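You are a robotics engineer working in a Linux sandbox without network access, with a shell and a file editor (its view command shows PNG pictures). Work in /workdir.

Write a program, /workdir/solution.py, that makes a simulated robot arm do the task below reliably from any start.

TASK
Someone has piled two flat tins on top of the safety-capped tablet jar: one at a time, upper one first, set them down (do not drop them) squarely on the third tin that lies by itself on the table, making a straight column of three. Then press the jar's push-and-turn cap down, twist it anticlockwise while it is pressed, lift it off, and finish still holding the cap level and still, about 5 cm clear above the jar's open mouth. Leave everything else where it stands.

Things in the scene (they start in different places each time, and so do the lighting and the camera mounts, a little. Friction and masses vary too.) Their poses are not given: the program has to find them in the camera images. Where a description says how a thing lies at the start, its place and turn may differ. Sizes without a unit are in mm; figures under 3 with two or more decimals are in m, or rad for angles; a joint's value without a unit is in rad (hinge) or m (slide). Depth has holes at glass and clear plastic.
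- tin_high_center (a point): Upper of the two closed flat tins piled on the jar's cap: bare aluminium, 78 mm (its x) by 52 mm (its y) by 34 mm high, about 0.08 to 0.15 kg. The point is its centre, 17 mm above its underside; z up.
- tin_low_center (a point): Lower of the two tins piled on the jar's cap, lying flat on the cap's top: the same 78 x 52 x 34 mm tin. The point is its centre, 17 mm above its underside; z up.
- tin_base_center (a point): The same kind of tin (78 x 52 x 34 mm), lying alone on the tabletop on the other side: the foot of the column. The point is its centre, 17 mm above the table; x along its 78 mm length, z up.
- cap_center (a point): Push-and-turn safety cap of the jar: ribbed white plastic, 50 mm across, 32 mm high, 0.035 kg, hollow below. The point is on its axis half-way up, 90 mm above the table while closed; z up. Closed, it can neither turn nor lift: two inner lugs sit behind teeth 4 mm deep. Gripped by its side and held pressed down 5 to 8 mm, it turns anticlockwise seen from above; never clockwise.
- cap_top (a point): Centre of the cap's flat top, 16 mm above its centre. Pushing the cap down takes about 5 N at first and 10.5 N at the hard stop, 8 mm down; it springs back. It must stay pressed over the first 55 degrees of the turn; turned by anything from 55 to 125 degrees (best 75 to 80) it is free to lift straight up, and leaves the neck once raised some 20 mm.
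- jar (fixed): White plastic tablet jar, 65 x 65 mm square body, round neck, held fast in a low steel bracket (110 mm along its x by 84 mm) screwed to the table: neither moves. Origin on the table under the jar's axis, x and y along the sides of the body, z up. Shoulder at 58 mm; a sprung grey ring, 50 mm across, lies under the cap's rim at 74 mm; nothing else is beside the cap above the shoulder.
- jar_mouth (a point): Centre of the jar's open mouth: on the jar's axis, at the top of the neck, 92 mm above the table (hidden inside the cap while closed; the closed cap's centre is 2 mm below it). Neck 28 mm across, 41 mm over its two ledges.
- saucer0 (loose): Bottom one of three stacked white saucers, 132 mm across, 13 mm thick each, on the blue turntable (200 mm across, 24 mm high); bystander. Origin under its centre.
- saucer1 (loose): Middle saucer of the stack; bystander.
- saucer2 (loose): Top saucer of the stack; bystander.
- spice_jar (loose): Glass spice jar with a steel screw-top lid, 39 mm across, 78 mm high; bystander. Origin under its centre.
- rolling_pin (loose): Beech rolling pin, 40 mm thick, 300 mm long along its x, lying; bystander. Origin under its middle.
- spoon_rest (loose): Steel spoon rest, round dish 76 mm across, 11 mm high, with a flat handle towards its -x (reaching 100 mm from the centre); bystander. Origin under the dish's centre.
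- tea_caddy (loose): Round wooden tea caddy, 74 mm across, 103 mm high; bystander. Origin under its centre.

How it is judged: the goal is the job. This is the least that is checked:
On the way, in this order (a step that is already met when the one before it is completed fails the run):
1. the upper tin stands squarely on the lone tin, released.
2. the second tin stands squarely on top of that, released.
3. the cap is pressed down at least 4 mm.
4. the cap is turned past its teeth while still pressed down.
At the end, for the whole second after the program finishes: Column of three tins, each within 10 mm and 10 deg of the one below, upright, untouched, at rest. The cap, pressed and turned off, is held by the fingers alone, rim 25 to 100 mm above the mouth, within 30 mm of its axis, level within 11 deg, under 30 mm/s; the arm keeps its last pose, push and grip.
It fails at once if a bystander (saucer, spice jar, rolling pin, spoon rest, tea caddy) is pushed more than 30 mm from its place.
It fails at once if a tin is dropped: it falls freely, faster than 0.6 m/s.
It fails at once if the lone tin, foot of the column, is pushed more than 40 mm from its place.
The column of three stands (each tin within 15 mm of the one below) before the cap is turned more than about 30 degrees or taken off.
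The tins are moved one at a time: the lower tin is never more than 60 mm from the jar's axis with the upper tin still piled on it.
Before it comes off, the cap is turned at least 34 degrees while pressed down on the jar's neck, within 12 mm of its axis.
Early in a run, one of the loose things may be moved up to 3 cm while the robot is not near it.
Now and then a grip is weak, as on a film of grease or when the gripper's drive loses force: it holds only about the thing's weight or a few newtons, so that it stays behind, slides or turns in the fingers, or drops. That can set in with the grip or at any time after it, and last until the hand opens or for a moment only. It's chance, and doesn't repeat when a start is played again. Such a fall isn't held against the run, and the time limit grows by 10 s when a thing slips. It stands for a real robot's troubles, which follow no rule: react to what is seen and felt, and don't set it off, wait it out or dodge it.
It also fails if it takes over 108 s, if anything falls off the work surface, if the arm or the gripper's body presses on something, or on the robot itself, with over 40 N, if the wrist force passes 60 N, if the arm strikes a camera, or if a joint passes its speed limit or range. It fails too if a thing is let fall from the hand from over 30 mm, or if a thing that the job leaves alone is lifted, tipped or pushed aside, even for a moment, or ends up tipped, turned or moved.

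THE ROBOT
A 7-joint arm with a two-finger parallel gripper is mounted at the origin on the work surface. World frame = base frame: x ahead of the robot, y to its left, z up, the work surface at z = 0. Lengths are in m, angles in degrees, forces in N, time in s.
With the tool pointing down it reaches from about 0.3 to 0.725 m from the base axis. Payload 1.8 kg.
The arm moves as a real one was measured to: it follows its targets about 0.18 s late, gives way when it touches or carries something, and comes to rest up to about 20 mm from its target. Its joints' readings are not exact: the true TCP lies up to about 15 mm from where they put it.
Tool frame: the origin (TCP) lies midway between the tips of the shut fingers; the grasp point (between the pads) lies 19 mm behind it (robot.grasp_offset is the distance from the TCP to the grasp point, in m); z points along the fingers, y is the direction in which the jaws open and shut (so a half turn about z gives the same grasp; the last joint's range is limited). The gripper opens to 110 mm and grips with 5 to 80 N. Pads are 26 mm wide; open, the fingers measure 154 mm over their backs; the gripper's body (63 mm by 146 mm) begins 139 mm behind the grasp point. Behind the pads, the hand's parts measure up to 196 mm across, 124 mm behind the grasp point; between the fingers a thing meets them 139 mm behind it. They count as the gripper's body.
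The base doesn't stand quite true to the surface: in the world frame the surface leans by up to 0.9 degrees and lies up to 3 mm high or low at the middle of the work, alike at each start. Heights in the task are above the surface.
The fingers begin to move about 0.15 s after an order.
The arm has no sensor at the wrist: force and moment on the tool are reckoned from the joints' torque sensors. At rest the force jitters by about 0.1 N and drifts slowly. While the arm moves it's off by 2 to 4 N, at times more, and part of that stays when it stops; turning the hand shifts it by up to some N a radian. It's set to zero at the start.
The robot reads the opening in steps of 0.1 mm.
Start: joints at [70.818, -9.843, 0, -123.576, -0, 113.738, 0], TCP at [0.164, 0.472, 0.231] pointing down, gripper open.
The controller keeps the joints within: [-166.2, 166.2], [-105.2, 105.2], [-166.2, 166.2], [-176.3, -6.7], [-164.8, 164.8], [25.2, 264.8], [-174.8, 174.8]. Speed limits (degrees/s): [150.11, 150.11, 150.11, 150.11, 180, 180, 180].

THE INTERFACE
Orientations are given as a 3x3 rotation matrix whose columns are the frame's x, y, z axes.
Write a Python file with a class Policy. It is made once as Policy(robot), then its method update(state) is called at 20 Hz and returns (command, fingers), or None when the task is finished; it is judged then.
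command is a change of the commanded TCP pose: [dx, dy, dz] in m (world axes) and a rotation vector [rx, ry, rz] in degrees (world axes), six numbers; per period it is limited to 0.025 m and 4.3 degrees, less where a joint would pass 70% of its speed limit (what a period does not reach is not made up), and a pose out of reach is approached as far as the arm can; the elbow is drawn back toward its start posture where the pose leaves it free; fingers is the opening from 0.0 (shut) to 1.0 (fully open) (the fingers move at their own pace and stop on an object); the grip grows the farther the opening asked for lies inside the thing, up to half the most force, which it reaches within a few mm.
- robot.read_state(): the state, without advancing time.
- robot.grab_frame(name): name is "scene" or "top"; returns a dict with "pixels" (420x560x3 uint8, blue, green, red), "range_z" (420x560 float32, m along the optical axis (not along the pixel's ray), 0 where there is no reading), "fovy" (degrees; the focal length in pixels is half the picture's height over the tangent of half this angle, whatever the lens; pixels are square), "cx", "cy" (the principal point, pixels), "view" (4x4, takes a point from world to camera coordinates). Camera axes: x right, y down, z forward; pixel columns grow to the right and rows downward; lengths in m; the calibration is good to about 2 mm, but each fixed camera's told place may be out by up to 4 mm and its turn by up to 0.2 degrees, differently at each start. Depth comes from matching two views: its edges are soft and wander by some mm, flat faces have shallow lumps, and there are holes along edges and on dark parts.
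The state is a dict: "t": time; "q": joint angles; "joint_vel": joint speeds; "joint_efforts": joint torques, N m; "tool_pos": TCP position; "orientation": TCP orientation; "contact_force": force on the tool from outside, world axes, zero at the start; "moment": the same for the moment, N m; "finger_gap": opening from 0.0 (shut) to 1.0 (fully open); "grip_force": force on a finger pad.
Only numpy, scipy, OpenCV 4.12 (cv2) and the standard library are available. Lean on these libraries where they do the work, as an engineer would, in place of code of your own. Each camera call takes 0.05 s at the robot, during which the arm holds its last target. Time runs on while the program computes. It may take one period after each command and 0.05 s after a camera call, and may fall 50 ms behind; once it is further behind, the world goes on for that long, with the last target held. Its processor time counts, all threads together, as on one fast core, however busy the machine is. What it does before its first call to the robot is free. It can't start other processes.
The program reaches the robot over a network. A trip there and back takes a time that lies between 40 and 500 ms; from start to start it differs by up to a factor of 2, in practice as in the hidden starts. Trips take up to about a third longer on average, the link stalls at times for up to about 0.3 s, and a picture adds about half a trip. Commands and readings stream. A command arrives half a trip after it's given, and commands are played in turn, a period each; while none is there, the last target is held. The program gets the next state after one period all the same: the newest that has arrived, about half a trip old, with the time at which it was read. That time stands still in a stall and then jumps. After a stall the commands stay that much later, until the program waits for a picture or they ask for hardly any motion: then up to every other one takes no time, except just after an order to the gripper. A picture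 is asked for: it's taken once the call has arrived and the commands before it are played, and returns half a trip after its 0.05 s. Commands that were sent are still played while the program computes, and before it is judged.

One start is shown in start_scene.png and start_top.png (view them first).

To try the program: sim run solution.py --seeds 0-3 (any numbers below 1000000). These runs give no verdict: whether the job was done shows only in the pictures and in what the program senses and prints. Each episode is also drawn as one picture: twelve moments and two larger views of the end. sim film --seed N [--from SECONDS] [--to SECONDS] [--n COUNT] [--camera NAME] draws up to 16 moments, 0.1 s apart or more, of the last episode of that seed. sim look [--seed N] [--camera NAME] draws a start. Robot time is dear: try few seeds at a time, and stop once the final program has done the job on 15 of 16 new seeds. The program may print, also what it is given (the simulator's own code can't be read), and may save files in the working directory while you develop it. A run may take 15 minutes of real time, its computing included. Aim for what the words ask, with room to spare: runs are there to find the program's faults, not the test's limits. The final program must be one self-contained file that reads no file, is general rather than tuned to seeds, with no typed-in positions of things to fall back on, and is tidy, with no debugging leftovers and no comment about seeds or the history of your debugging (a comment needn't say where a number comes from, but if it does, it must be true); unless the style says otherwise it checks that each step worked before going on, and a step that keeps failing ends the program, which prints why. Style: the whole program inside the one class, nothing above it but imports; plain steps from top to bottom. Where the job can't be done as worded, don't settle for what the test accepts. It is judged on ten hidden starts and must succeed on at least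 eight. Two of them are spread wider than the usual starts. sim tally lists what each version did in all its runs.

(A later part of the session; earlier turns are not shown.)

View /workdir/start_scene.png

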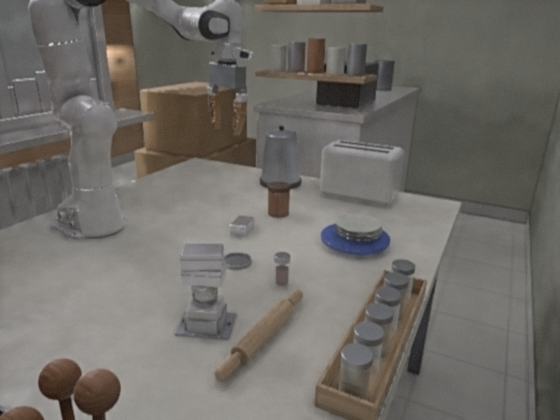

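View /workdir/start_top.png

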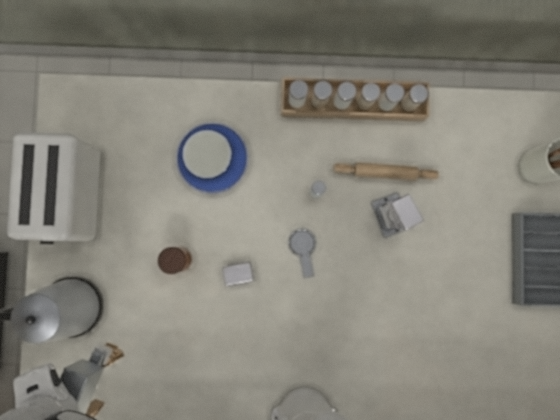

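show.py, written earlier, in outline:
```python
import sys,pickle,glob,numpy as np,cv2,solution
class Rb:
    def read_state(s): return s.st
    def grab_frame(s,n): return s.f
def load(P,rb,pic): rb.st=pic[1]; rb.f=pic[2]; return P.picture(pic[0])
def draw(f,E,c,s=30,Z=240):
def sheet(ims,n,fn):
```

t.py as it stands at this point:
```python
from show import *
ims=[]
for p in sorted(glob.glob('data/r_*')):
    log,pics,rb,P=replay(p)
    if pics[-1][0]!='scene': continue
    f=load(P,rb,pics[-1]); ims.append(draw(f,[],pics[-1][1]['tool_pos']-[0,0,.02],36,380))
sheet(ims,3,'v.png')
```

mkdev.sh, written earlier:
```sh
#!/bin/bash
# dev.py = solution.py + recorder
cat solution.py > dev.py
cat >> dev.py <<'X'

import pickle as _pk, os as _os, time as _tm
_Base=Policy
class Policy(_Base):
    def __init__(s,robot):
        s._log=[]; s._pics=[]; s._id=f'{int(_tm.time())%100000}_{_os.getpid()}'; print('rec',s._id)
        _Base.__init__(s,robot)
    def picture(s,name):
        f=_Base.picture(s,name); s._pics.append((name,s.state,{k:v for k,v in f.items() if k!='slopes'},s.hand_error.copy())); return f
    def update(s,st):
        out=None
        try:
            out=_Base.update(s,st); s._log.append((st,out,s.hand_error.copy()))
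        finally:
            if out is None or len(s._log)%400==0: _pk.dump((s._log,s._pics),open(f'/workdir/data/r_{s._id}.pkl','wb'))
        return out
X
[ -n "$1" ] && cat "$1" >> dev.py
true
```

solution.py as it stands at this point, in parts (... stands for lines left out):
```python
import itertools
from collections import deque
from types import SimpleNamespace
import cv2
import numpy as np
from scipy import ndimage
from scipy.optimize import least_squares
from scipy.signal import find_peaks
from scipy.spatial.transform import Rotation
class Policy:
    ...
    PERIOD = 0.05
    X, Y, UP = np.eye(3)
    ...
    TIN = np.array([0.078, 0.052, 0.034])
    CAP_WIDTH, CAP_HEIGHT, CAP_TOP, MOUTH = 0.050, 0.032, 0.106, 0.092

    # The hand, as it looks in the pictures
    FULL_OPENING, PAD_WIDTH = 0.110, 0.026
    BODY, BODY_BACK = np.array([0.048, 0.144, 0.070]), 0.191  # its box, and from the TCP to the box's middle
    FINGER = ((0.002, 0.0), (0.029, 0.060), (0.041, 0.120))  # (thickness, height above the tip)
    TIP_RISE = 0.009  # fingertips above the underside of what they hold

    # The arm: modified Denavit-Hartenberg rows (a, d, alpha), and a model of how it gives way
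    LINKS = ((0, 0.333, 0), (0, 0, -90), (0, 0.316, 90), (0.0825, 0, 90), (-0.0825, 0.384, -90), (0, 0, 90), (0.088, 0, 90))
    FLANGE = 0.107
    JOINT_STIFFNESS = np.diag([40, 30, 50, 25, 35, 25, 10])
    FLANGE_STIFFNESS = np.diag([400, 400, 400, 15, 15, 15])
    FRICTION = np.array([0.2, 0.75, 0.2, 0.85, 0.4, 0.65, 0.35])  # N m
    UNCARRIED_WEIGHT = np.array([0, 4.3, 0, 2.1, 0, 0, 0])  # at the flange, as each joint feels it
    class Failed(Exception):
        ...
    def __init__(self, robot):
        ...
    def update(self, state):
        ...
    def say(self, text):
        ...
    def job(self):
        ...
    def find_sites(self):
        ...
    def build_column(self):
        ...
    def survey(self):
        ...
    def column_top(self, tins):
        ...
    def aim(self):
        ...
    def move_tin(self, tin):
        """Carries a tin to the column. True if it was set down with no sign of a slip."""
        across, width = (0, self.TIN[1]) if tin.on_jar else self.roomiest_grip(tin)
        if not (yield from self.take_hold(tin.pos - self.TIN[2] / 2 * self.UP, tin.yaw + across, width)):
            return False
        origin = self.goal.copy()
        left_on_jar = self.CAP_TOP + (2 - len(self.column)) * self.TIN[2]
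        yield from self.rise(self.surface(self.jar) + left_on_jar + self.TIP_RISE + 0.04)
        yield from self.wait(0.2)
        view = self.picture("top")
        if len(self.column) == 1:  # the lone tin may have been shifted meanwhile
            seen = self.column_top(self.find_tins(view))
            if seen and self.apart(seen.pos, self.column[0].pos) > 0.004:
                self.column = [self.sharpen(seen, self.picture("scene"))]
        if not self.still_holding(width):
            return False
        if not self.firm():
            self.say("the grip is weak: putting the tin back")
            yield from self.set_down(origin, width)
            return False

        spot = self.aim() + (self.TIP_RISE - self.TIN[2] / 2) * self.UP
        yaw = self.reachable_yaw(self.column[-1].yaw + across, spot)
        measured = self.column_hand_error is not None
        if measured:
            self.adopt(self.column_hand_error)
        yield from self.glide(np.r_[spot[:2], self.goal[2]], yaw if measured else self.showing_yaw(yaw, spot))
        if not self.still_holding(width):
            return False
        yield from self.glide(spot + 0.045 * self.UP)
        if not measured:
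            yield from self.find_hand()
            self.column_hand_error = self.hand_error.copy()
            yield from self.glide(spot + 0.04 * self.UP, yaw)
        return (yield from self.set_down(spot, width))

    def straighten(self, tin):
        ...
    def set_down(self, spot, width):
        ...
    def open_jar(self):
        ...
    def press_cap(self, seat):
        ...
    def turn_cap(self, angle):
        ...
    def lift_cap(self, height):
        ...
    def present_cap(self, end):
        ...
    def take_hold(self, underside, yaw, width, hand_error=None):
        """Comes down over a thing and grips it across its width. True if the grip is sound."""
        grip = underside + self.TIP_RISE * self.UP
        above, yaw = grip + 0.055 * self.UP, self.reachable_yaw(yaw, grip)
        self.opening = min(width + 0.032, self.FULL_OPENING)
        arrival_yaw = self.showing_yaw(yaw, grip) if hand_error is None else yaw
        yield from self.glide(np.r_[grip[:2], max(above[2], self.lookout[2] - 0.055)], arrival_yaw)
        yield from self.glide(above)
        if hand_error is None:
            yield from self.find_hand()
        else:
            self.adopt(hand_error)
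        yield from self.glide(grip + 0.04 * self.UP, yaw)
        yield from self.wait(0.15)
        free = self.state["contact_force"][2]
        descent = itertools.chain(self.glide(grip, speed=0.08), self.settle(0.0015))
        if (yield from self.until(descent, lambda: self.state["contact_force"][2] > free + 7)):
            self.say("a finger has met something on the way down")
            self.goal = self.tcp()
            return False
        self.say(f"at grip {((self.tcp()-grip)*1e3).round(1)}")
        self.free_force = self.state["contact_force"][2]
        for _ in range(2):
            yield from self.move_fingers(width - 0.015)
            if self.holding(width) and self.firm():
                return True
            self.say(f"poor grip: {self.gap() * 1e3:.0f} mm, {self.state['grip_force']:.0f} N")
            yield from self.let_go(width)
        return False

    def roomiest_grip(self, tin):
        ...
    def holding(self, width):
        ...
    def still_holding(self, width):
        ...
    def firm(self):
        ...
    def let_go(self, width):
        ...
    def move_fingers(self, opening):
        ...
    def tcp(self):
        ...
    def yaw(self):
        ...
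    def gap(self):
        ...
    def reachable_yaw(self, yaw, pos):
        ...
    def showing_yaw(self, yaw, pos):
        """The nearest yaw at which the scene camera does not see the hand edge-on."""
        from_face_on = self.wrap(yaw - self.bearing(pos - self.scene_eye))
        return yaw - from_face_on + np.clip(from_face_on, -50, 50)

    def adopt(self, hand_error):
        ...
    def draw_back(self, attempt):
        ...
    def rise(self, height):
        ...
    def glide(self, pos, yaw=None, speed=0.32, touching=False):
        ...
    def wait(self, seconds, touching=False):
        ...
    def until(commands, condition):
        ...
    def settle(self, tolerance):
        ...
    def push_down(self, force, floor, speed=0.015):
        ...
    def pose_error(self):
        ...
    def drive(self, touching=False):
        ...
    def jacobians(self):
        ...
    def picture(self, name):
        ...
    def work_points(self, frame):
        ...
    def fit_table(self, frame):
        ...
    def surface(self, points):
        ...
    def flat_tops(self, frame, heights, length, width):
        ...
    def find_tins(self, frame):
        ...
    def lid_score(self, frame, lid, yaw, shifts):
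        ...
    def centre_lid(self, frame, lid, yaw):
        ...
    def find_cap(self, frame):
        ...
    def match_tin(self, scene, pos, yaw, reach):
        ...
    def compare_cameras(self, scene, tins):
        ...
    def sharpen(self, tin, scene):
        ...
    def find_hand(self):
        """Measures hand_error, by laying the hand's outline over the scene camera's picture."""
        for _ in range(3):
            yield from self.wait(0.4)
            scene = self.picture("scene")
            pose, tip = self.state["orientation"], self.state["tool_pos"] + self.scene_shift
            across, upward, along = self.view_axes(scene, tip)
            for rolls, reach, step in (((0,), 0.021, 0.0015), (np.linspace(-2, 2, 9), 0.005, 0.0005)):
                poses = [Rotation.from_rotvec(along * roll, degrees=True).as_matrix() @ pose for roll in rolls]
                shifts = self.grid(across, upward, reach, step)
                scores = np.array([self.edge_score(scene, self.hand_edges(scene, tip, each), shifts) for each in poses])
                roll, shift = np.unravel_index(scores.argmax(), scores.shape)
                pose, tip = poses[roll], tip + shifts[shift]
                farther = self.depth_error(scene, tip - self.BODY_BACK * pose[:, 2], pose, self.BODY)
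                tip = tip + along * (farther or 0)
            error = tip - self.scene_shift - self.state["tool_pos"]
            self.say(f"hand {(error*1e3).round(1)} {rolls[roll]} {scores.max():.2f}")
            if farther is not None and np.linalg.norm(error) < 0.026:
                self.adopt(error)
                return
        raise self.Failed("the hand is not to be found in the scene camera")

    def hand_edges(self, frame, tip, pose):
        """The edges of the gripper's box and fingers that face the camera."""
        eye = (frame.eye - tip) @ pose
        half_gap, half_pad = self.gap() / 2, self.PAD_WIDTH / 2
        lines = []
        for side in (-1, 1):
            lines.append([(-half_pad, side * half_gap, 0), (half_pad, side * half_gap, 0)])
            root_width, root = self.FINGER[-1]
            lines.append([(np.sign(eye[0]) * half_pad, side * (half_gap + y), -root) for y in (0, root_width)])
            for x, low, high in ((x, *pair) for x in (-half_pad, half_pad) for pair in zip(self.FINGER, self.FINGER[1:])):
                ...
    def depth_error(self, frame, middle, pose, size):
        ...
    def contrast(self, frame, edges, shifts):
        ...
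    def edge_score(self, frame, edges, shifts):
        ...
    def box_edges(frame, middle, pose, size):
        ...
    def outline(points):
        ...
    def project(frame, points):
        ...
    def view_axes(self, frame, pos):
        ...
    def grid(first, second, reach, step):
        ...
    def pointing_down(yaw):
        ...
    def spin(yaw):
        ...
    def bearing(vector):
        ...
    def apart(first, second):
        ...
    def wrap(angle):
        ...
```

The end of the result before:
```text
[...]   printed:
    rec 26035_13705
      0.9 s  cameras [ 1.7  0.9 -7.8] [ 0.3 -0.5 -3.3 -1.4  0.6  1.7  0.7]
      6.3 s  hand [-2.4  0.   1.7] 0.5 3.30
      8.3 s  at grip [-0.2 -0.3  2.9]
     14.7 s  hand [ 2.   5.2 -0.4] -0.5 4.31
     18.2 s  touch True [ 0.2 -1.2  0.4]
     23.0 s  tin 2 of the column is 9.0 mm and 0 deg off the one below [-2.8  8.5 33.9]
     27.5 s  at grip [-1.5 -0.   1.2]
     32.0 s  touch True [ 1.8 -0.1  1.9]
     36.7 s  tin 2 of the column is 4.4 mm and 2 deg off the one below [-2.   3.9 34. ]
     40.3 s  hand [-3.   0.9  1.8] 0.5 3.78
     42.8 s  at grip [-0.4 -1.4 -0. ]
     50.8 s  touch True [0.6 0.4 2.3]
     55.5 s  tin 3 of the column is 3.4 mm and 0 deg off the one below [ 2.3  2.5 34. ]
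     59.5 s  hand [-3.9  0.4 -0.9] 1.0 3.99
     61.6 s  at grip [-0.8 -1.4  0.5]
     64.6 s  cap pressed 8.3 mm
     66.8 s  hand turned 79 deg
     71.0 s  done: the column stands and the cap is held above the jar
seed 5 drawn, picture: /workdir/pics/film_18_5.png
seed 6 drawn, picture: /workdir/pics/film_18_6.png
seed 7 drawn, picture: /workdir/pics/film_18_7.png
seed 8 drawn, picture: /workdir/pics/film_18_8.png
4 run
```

```bash
cd /workdir; cat > t.py <<'E'
from show import *
np.set_printoptions(precision=1,suppress=True,linewidth=190)
solution.Policy.say=lambda *a:None
ims=[]
for p in sorted(glob.glob('data/r_26035*')):
    log,pics,rb,P=replay(p); foot=P.column[0]; print(p,'pile',P.jar*1e3,'foot',foot.pos*1e3,foot.yaw,'view',P.bearing(foot.pos-P.scene_eye).round())
    k=[i for i,x in enumerate(pics) if x[0]=='scene' and x[1]['grip_force']>20 and P.apart(x[1]['tool_pos'],foot.pos)<.05][0]
    f=load(P,rb,pics[k]); list(P.find_hand()); tip=P.tcp()+P.scene_shift; R=P.state['orientation']; print('  measured at yaw',P.yaw().round(),P.state['q'],P.hand_error*1e3)
    l=[l for l in log if l[0]['t']>pics[k][1]['t'] and l[0]['grip_force']<20][0]; print('  released',P.bearing(l[0]['orientation'][:,0]).round(),l[0]['q'],(l[0]['tool_pos']+l[2]-foot.pos)*1e3)
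    E=np.concatenate([P.hand_edges(f,tip,R),P.box_edges(f,tip-R[:,2]*.008,R,P.TIN),P.box_edges(f,foot.pos+P.scene_shift,P.spin(foot.yaw),P.TIN)])
    ims.append(draw(f,E,tip+[0,0,.07],80,480))
    g=load(P,rb,pics[k+1]); t=P.column_top(P.find_tins(g)); print('  top only',(t.pos-foot.pos)*1e3)
    ims.append(draw(g,P.box_edges(g,foot.pos,P.spin(foot.yaw),P.TIN),foot.pos,24,480))
    h=load(P,rb,pics[k+2]); ims.append(draw(h,[],foot.pos+[0,0,.017],30,480))
    h=load(P,rb,pics[k-1]); ims.append(draw(h,[],foot.pos,24,480))
sheet(ims,4,'v.png')
E
python3 t.py
```

View /workdir/v.png

```text
data/r_26035_13702.pkl pile [ 512.9 -185.6  150.9] foot [576.2 111.1   8.6] 31.0 view 116.0
  measured at yaw 66.0 [   4.3   13.2    6.1 -118.6   -1.5  131.4  -54.7] [-6.2 -1.  -6.9]
  released 28.0 [   9.6   17.9    1.3 -118.    -0.7  136.   -16.7] [-2.  -1.2 26.4]
  top only [ 2.  10.9 33.9]
data/r_26035_13705.pkl pile [389.4 190.2 155.8] foot [ 545.2 -283.8   18.4] 59.0 view 133.0
  measured at yaw 83.0 [ -12.7   19.3  -15.7 -110.4    7.   128.5 -115.3] [ 2.   5.2 -0.4]
  released 58.0 [ -23.5   21.5   -4.9 -112.     2.8  133.7  -87.8] [ 2.4 -0.6 26.5]
  top only [-2.8  8.7 33.9]
data/r_26035_13706.pkl pile [496.1 168.9 156.6] foot [ 589.7 -119.9   19.3] 26.0 view 121.0
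  measured at yaw -8.0 [  -3.6   17.8   -8.1 -111.7    3.4  128.9   -5. ] [-3.9  1.7  0.8]
  released 26.0 [  -9.9   20.2   -1.8 -114.4    1.   134.9  -38.5] [ 2.6  0.1 24.5]
  top only [ 0.9  7.1 33.9]
data/r_26035_13707.pkl pile [ 513.1 -104.7  157.1] foot [563.  124.8  15.1] -8.0 view 115.0
  measured at yaw -15.0 [   7.3   12.7    5.1 -119.5   -1.1  132.    27.8] [-5.8 -3.  -2.6]
  released -9.0 [  10.    17.     2.7 -119.6   -1.4  136.8   22.6] [ 2.1 -0.  23.5]
  top only [ 3.8  3.6 34. ]
```

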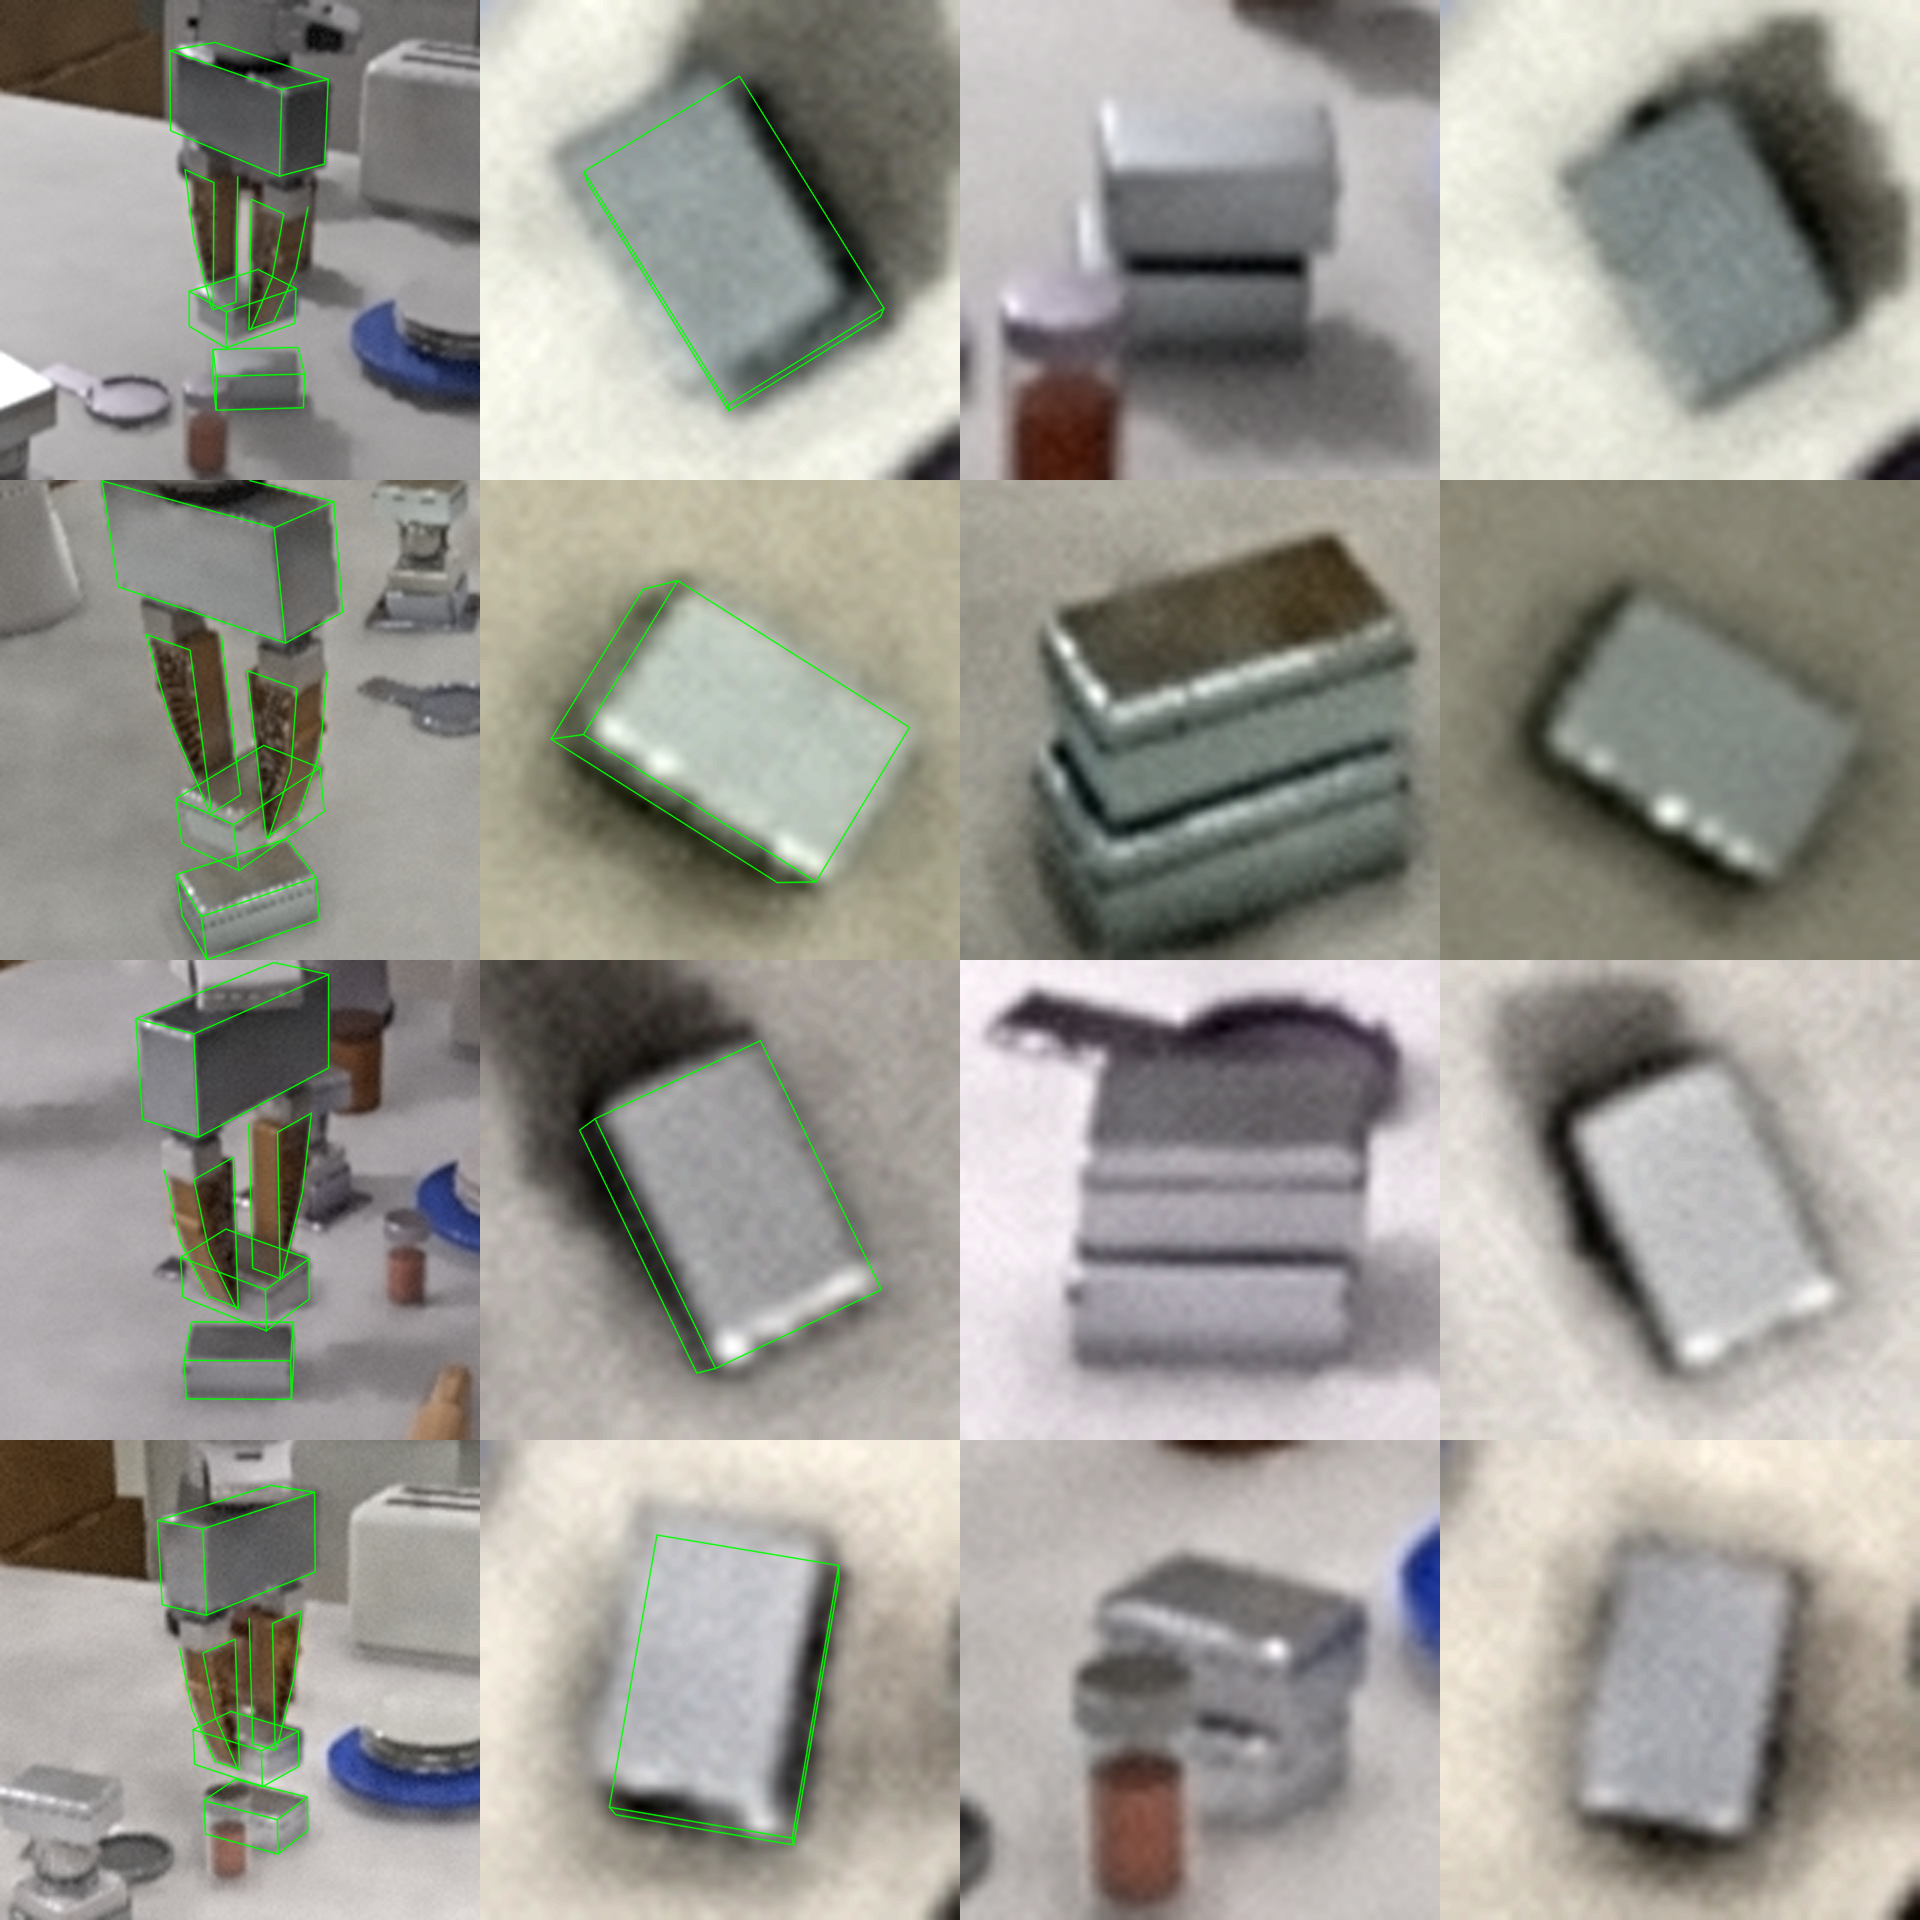

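```bash
cd /workdir; cat > land.py <<'E'
from show import *
from scipy import ndimage
np.set_printoptions(precision=1,suppress=True,linewidth=190)
solution.Policy.say=lambda *a:None
def fingers_depth(P,f,tip,R,lo,hi):
    eye=(f.eye-tip)@R; hg=P.gap()/2; out=[]
    z=np.linspace(lo,hi,12); th=np.interp(z,*np.transpose(P.FINGER)[::-1]); s=np.sign(eye[1]); x=np.sign(eye[0])
    pts=[(x*.013,sd*(hg+t*k),-h) for sd in(-1,1) for h,t in zip(z,th) for k in(.4,.5,.6)]
    pts2=[(xx,s*(hg+t),-h) for h,t in zip(z,th) for xx in(-.003,0,.003)]
    for q in(pts,pts2):
        W=np.array(q)@R.T+tip; px,ex=P.project(f,W); d=ndimage.map_coordinates(f.range_z,px.T[::-1],order=0); e=(d/ex-1)*np.linalg.norm(W-f.eye,axis=1); e=e[abs(e)<.03]; out.append(np.median(e) if len(e)>5 else np.nan)
    return out
rows=[]
for p in sorted(glob.glob('data/r_*')):
    log,pics,rb,P=replay(p); foot=P.column[0]
    for k,x in enumerate(pics):
        if not(x[0]=='scene' and x[1]['grip_force']>20 and P.apart(x[1]['tool_pos'],foot.pos)<.05): continue
        f=load(P,rb,x); list(P.find_hand()); tip=P.tcp()+P.scene_shift; R=P.state['orientation']; ac,up,al=P.view_axes(f,tip); face=P.wrap(P.yaw()-P.bearing(al))
        if abs(face)>70: continue
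        c=tip-R[:,2]*.008; S=P.grid(R[:,0],R[:,2],.006,.0005); s=S[P.edge_score(f,P.box_edges(f,c,R,P.TIN),S).argmax()]
        dt=P.depth_error(f,c,R,P.TIN) or np.nan; df=P.depth_error(f,foot.pos+P.scene_shift,P.spin(foot.yaw),P.TIN) or np.nan
        fd=fingers_depth(P,f,tip,R,.045,.11)
        l=[l for l in log if l[0]['t']>x[1]['t'] and l[0]['grip_force']<20][0]; pred=l[0]['tool_pos']+P.hand_error
        g=load(P,rb,pics[k+1]); t=P.column_top(P.find_tins(g)); t=P.sharpen(t,load(P,rb,pics[k+2]))
        m=t.pos-pred; h=np.cross(P.UP,ac)
        rows.append(np.r_[np.array([m@ac,m@h])*1e3,face,np.array([dt,df,*fd,s@R[:,0]*(R[:,0]@ac),s@R[:,0]*(R[:,0]@h),s@R[:,2]])*1e3]); print(p[7:-4],round(x[1]['t']),rows[-1],(foot.pos*1e3).round()[:2])
print('across along face | tin foot fing_side fing_back | inhand across, along, z'); X=np.array(rows); print(np.nanmean(X,0),np.nanstd(X,0))
E
python3 land.py
```

```text
24581_6234 20 [ -7.9   3.1 -52.5   0.2   2.2   6.2   6.4  -1.6  -1.2  -6. ] [ 563. -175.]
24581_6234 46 [ -4.3   2.  -53.5   2.1  -4.1   8.2  10.8  -0.4  -0.3  -4. ] [ 563. -175.]
24581_6235 19 [ -1.1   2.3 -12.5   7.1   3.4  13.6  14.7  -1.3  -5.9  -5. ] [563. 302.]
24581_6235 44 [ -0.2   5.  -12.5  13.5   0.3  16.5   nan  -0.3  -1.5  -4.5] [563. 302.]
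25318_9726 13 [ -3.3  -0.1 -36.5  -2.1  -0.9   7.6  -2.9  -2.7  -3.6  -6. ] [ 612. -206.]
25318_9726 31 [ -5.4   2.4 -33.1   4.3   2.9   9.1  13.3  -2.2  -3.4   1.5] [ 612. -206.]
25319_9724 13 [-0.2 -3.7 10.   6.4 -7.8  9.9 19.6  0.9 -4.9 -4.5] [529. 157.]
25319_9724 30 [-4.2 -3.6 10.2  5.5 -4.6  8.  21.4 -1.1  5.9  3.5] [529. 157.]
26035_13702 14 [  8.2   9.1 -50.6   2.3  -2.2  10.1   2.    4.6   3.8  -6. ] [576. 111.]
26035_13705 15 [  2.8  10.4 -48.9  -0.8  -1.1   8.    4.5   4.5   3.9  -5. ] [ 545. -284.]
26035_13706 13 [ 2.5  6.8 50.6  5.6  0.   7.5  2.   1.9 -1.6 -6. ] [ 590. -120.]
26035_13707 13 [ 3.8  2.5 49.7 -0.2 -0.7  9.4  6.2  3.8 -3.2 -6. ] [563. 125.]
across along face | tin foot fing_side fing_back | inhand across, along, z
[ -0.8   3.  -15.    3.7  -1.1   9.5   8.9   0.5  -1.   -4. ] [ 4.4  4.2 36.3  4.2  3.1  2.7  7.4  2.5  3.6  3. ]
```

```bash
cd /workdir; python3 - <<'E'
s=open('solution.py').read()
def rep(a,b):
    global s
    assert s.count(a)==1,(a,s.count(a)); s=s.replace(a,b)
rep('''"""The nearest yaw at which the scene camera does not see the hand edge-on."""''','''"""The nearest yaw at which the scene camera sees the hand cornerwise."""''')
rep("np.clip(from_face_on, -50, 50)","np.copysign(45, from_face_on)")
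rep("""            yield from self.find_hand()
            self.column_hand_error = self.hand_error.copy()
""","""            scene = yield from self.find_hand()
            self.column_hand_error = self.hand_error + self.spin(yaw)[:, 0] * self.offset_in_hand(scene, across)
            self.adopt(self.column_hand_error)
""")
rep("""            error = tip - self.scene_shift - self.state["tool_pos"]
""","""            error = tip + self.BODY_READS_NEAR * along - self.scene_shift - self.state["tool_pos"]
""")
rep("""                self.adopt(error)
                return
        raise self.Failed("the hand is not to be found in the scene camera")
""","""                self.adopt(error)
                return scene
        raise self.Failed("the hand is not to be found in the scene camera")

    def offset_in_hand(self, scene, across):
        \"\"\"How far the held tin's middle lies from the pads' middle, along the pads.\"\"\"
        pose = self.state["orientation"]
        middle = self.tcp() + self.scene_shift + (self.TIN[2] / 2 - self.TIP_RISE) * self.UP
        edges = self.box_edges(scene, middle, pose @ self.spin(across), self.TIN)
        shifts = self.grid(pose[:, 0], pose[:, 2], 0.008, 0.0005)
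        best = shifts[self.edge_score(scene, edges, shifts).argmax()]
        self.say(f"in hand {(best@pose*1e3).round(1)}")
        return 0.7 * best @ pose[:, 0]
""")
rep('''"""Measures hand_error, by laying the hand's outline over the scene camera's picture."""''','''"""Measures hand_error, by laying the hand's outline over a scene picture. Returns the picture."""''')
rep("    TIP_RISE =","    BODY_READS_NEAR = 0.003  # the box's depth reads this much nearer than a tin's at the same place\n    TIP_RISE =")
open('solution.py','w').write(s)
E
./mkdev.sh; sim run dev.py --seeds 9-12
```

```text
seed 9: ran (73.82 s, 1.87 s of it while the program computed)
  peaks (forces smoothed over 0.04 s; joint_speed as a share of its limit): {'wrist_N': 24.45, 'joint_speed': 0.49}
  printed:
    rec 26248_19594
      1.0 s  cameras [-5.5 -3.9  1.1] [-1.  -1.3  1.3 -2.2  1.2  0.4  0.9]
      6.7 s  hand [ 1.8  9.5 -2.6] -0.5 4.86
      9.3 s  at grip [-1.4 -0.5  0.3]
     14.8 s  hand [-4.8  4.4  0.1] 1.5 3.93
     14.8 s  in hand [ 2.5  0.  -3. ]
     17.7 s  touch True [ 1.7 -0.5  4.9]
     22.4 s  tin 2 of the column is 3.4 mm and 2 deg off the one below [ 3.1  1.4 34. ]
     25.2 s  hand [ 1.9  8.5 -2.4] -0.5 4.93
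     28.1 s  at grip [-1.2  0.3  1.9]
     35.2 s  touch True [ 2.5 -0.3  4.5]
     39.8 s  tin 3 of the column is 2.0 mm and 2 deg off the one below [ 2.   0.4 34. ]
     42.9 s  hand [-0.4 10.2 -1.2] 0.5 5.02
     45.7 s  at grip [-0.6  1.4  0.7]
     46.9 s  poor grip: 49 mm, 2 N
     50.9 s  the press failed: the hand sank 19.6 mm
     58.2 s  hand [-0.7 10.6 -2.1] 0.5 4.96
     61.0 s  at grip [-1.4  0.3  0.7]
     64.9 s  cap pressed 8.5 mm
     67.1 s  hand turned 79 deg
     72.3 s  done: the column stands and the cap is held above the jar
seed 10: ran (53.37 s, 1.75 s of it while the program computed)
  peaks (forces smoothed over 0.04 s; joint_speed as a share of its limit): {'wrist_N': 18.85, 'joint_speed': 0.44}
  printed:
    rec 26248_19593
      0.8 s  cameras [3.6 1.3 4.5] [-0.1 -0.4 -2.1 -0.3  0.5  2.5 -0.5]
      6.1 s  hand [-6.   2.8 -6.7] 0.5 3.73
      8.2 s  at grip [-1.1 -0.8  1.5]
     13.5 s  hand [-2.7  3.9 -7.6] -0.5 3.73
     13.5 s  in hand [ 2.5  0.  -8. ]
     16.9 s  touch True [ 1.1 -0.1 -1.1]
     20.9 s  tin 2 of the column is 1.6 mm and 1 deg off the one below [ 0.3  1.5 34. ]
     23.5 s  hand [-6.5  1.6 -3.9] 1.0 3.73
     25.7 s  at grip [-1.4  0.1  2.6]
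     32.4 s  touch True [ 0.8  0.2 -0.9]
     36.3 s  tin 3 of the column is 1.0 mm and 1 deg off the one below [ 0.4  0.9 34. ]
     38.9 s  hand [-8.6  2.4 -5.9] 1.5 3.71
     41.3 s  at grip [-1.4 -0.3  2. ]
     44.8 s  cap pressed 8.3 mm
     47.0 s  hand turned 79 deg
     51.9 s  done: the column stands and the cap is held above the jar
seed 11: ran (69.87 s, 2.28 s of it while the program computed)
  peaks (forces smoothed over 0.04 s; joint_speed as a share of its limit): {'wrist_N': 18.77, 'joint_speed': 0.42}
  printed:
    rec 26248_19595
      0.8 s  cameras [ 0.4 -1.1  6.5] [-0.5  0.4  2.  -0.1 -0.5 -0.6  0. ]
      6.2 s  hand [-10.5   0.7  -9.7] 1.0 4.03
      8.0 s  at grip [-0.7 -0.3  1.5]
     10.2 s  the grip is weak: putting the tin back
     13.8 s  touch True [ 1.2 -0.1 -4.9]
     19.8 s  hand [-10.6   1.1 -10.2] 1.0 3.89
     21.8 s  at grip [-0.8 -0.9  1.7]
     27.1 s  hand [ -5.1   6.9 -11.2] -0.5 4.16
     27.1 s  in hand [ 3.5 -0.  -4. ]
     30.6 s  touch True [ 1.5 -0.5 -0.3]
     34.7 s  tin 2 of the column is 0.5 mm and 3 deg off the one below [-0.2 -0.4 34. ]
     37.3 s  hand [ -9.7   1.2 -10.9] 1.0 4.34
     39.8 s  at grip [-1.5 -0.5  1.6]
     40.8 s  poor grip: 51 mm, 5 N
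     49.0 s  touch True [ 0.9 -0.2  3.8]
     53.1 s  tin 3 of the column is 1.1 mm and 1 deg off the one below [ 0.1 -1.1 34. ]
     55.9 s  hand [-10.6   3.7 -13.4] 0.5 4.40
     58.3 s  at grip [-1.3  0.   1.8]
     61.5 s  cap pressed 8.5 mm
     63.6 s  hand turned 79 deg
     68.4 s  done: the column stands and the cap is held above the jar
seed 12: ran (59.88 s, 1.75 s of it while the program computed)
  peaks (forces smoothed over 0.04 s; joint_speed as a share of its limit): {'wrist_N': 21.59, 'joint_speed': 0.53}
  printed:
    rec 26248_19596
      0.8 s  cameras [-3.1  5.9 -4.7] [-0.1 -0.4 -0.8 -0.7  0.3  1.1  0.8]
      6.2 s  hand [-0.1  5.3 -4.5] -0.5 5.46
      8.5 s  at grip [-0.9  1.4 -0.5]
     14.2 s  hand [-6.8  0.4 -6.9] 1.5 4.08
     14.2 s  in hand [ 4.5  0.  -5. ]
     18.2 s  touch True [ 1.1  0.1 -2.5]
     22.8 s  tin 2 of the column is 2.5 mm and 3 deg off the one below [ 1.4  2.  34. ]
     25.7 s  hand [ 0.4  4.8 -3.2] 0.0 5.66
     28.1 s  at grip [-1.3  0.7  1.6]
     37.1 s  touch True [ 0.2 -0.9 -1.6]
     41.6 s  tin 3 of the column is 0.6 mm and 1 deg off the one below [ 0.4 -0.5 34. ]
     44.7 s  hand [-0.2  4.7 -5.3] 0.0 6.05
     47.6 s  at grip [-1.2  1.2  2.7]
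     51.2 s  cap pressed 8.6 mm
     53.5 s  hand turned 80 deg
     58.4 s  done: the column stands and the cap is held above the jar
seed 9 drawn, picture: /workdir/pics/film_22_9.png
seed 10 drawn, picture: /workdir/pics/film_22_10.png
seed 11 drawn, picture: /workdir/pics/film_22_11.png
seed 12 drawn, picture: /workdir/pics/film_22_12.png
4 run
```

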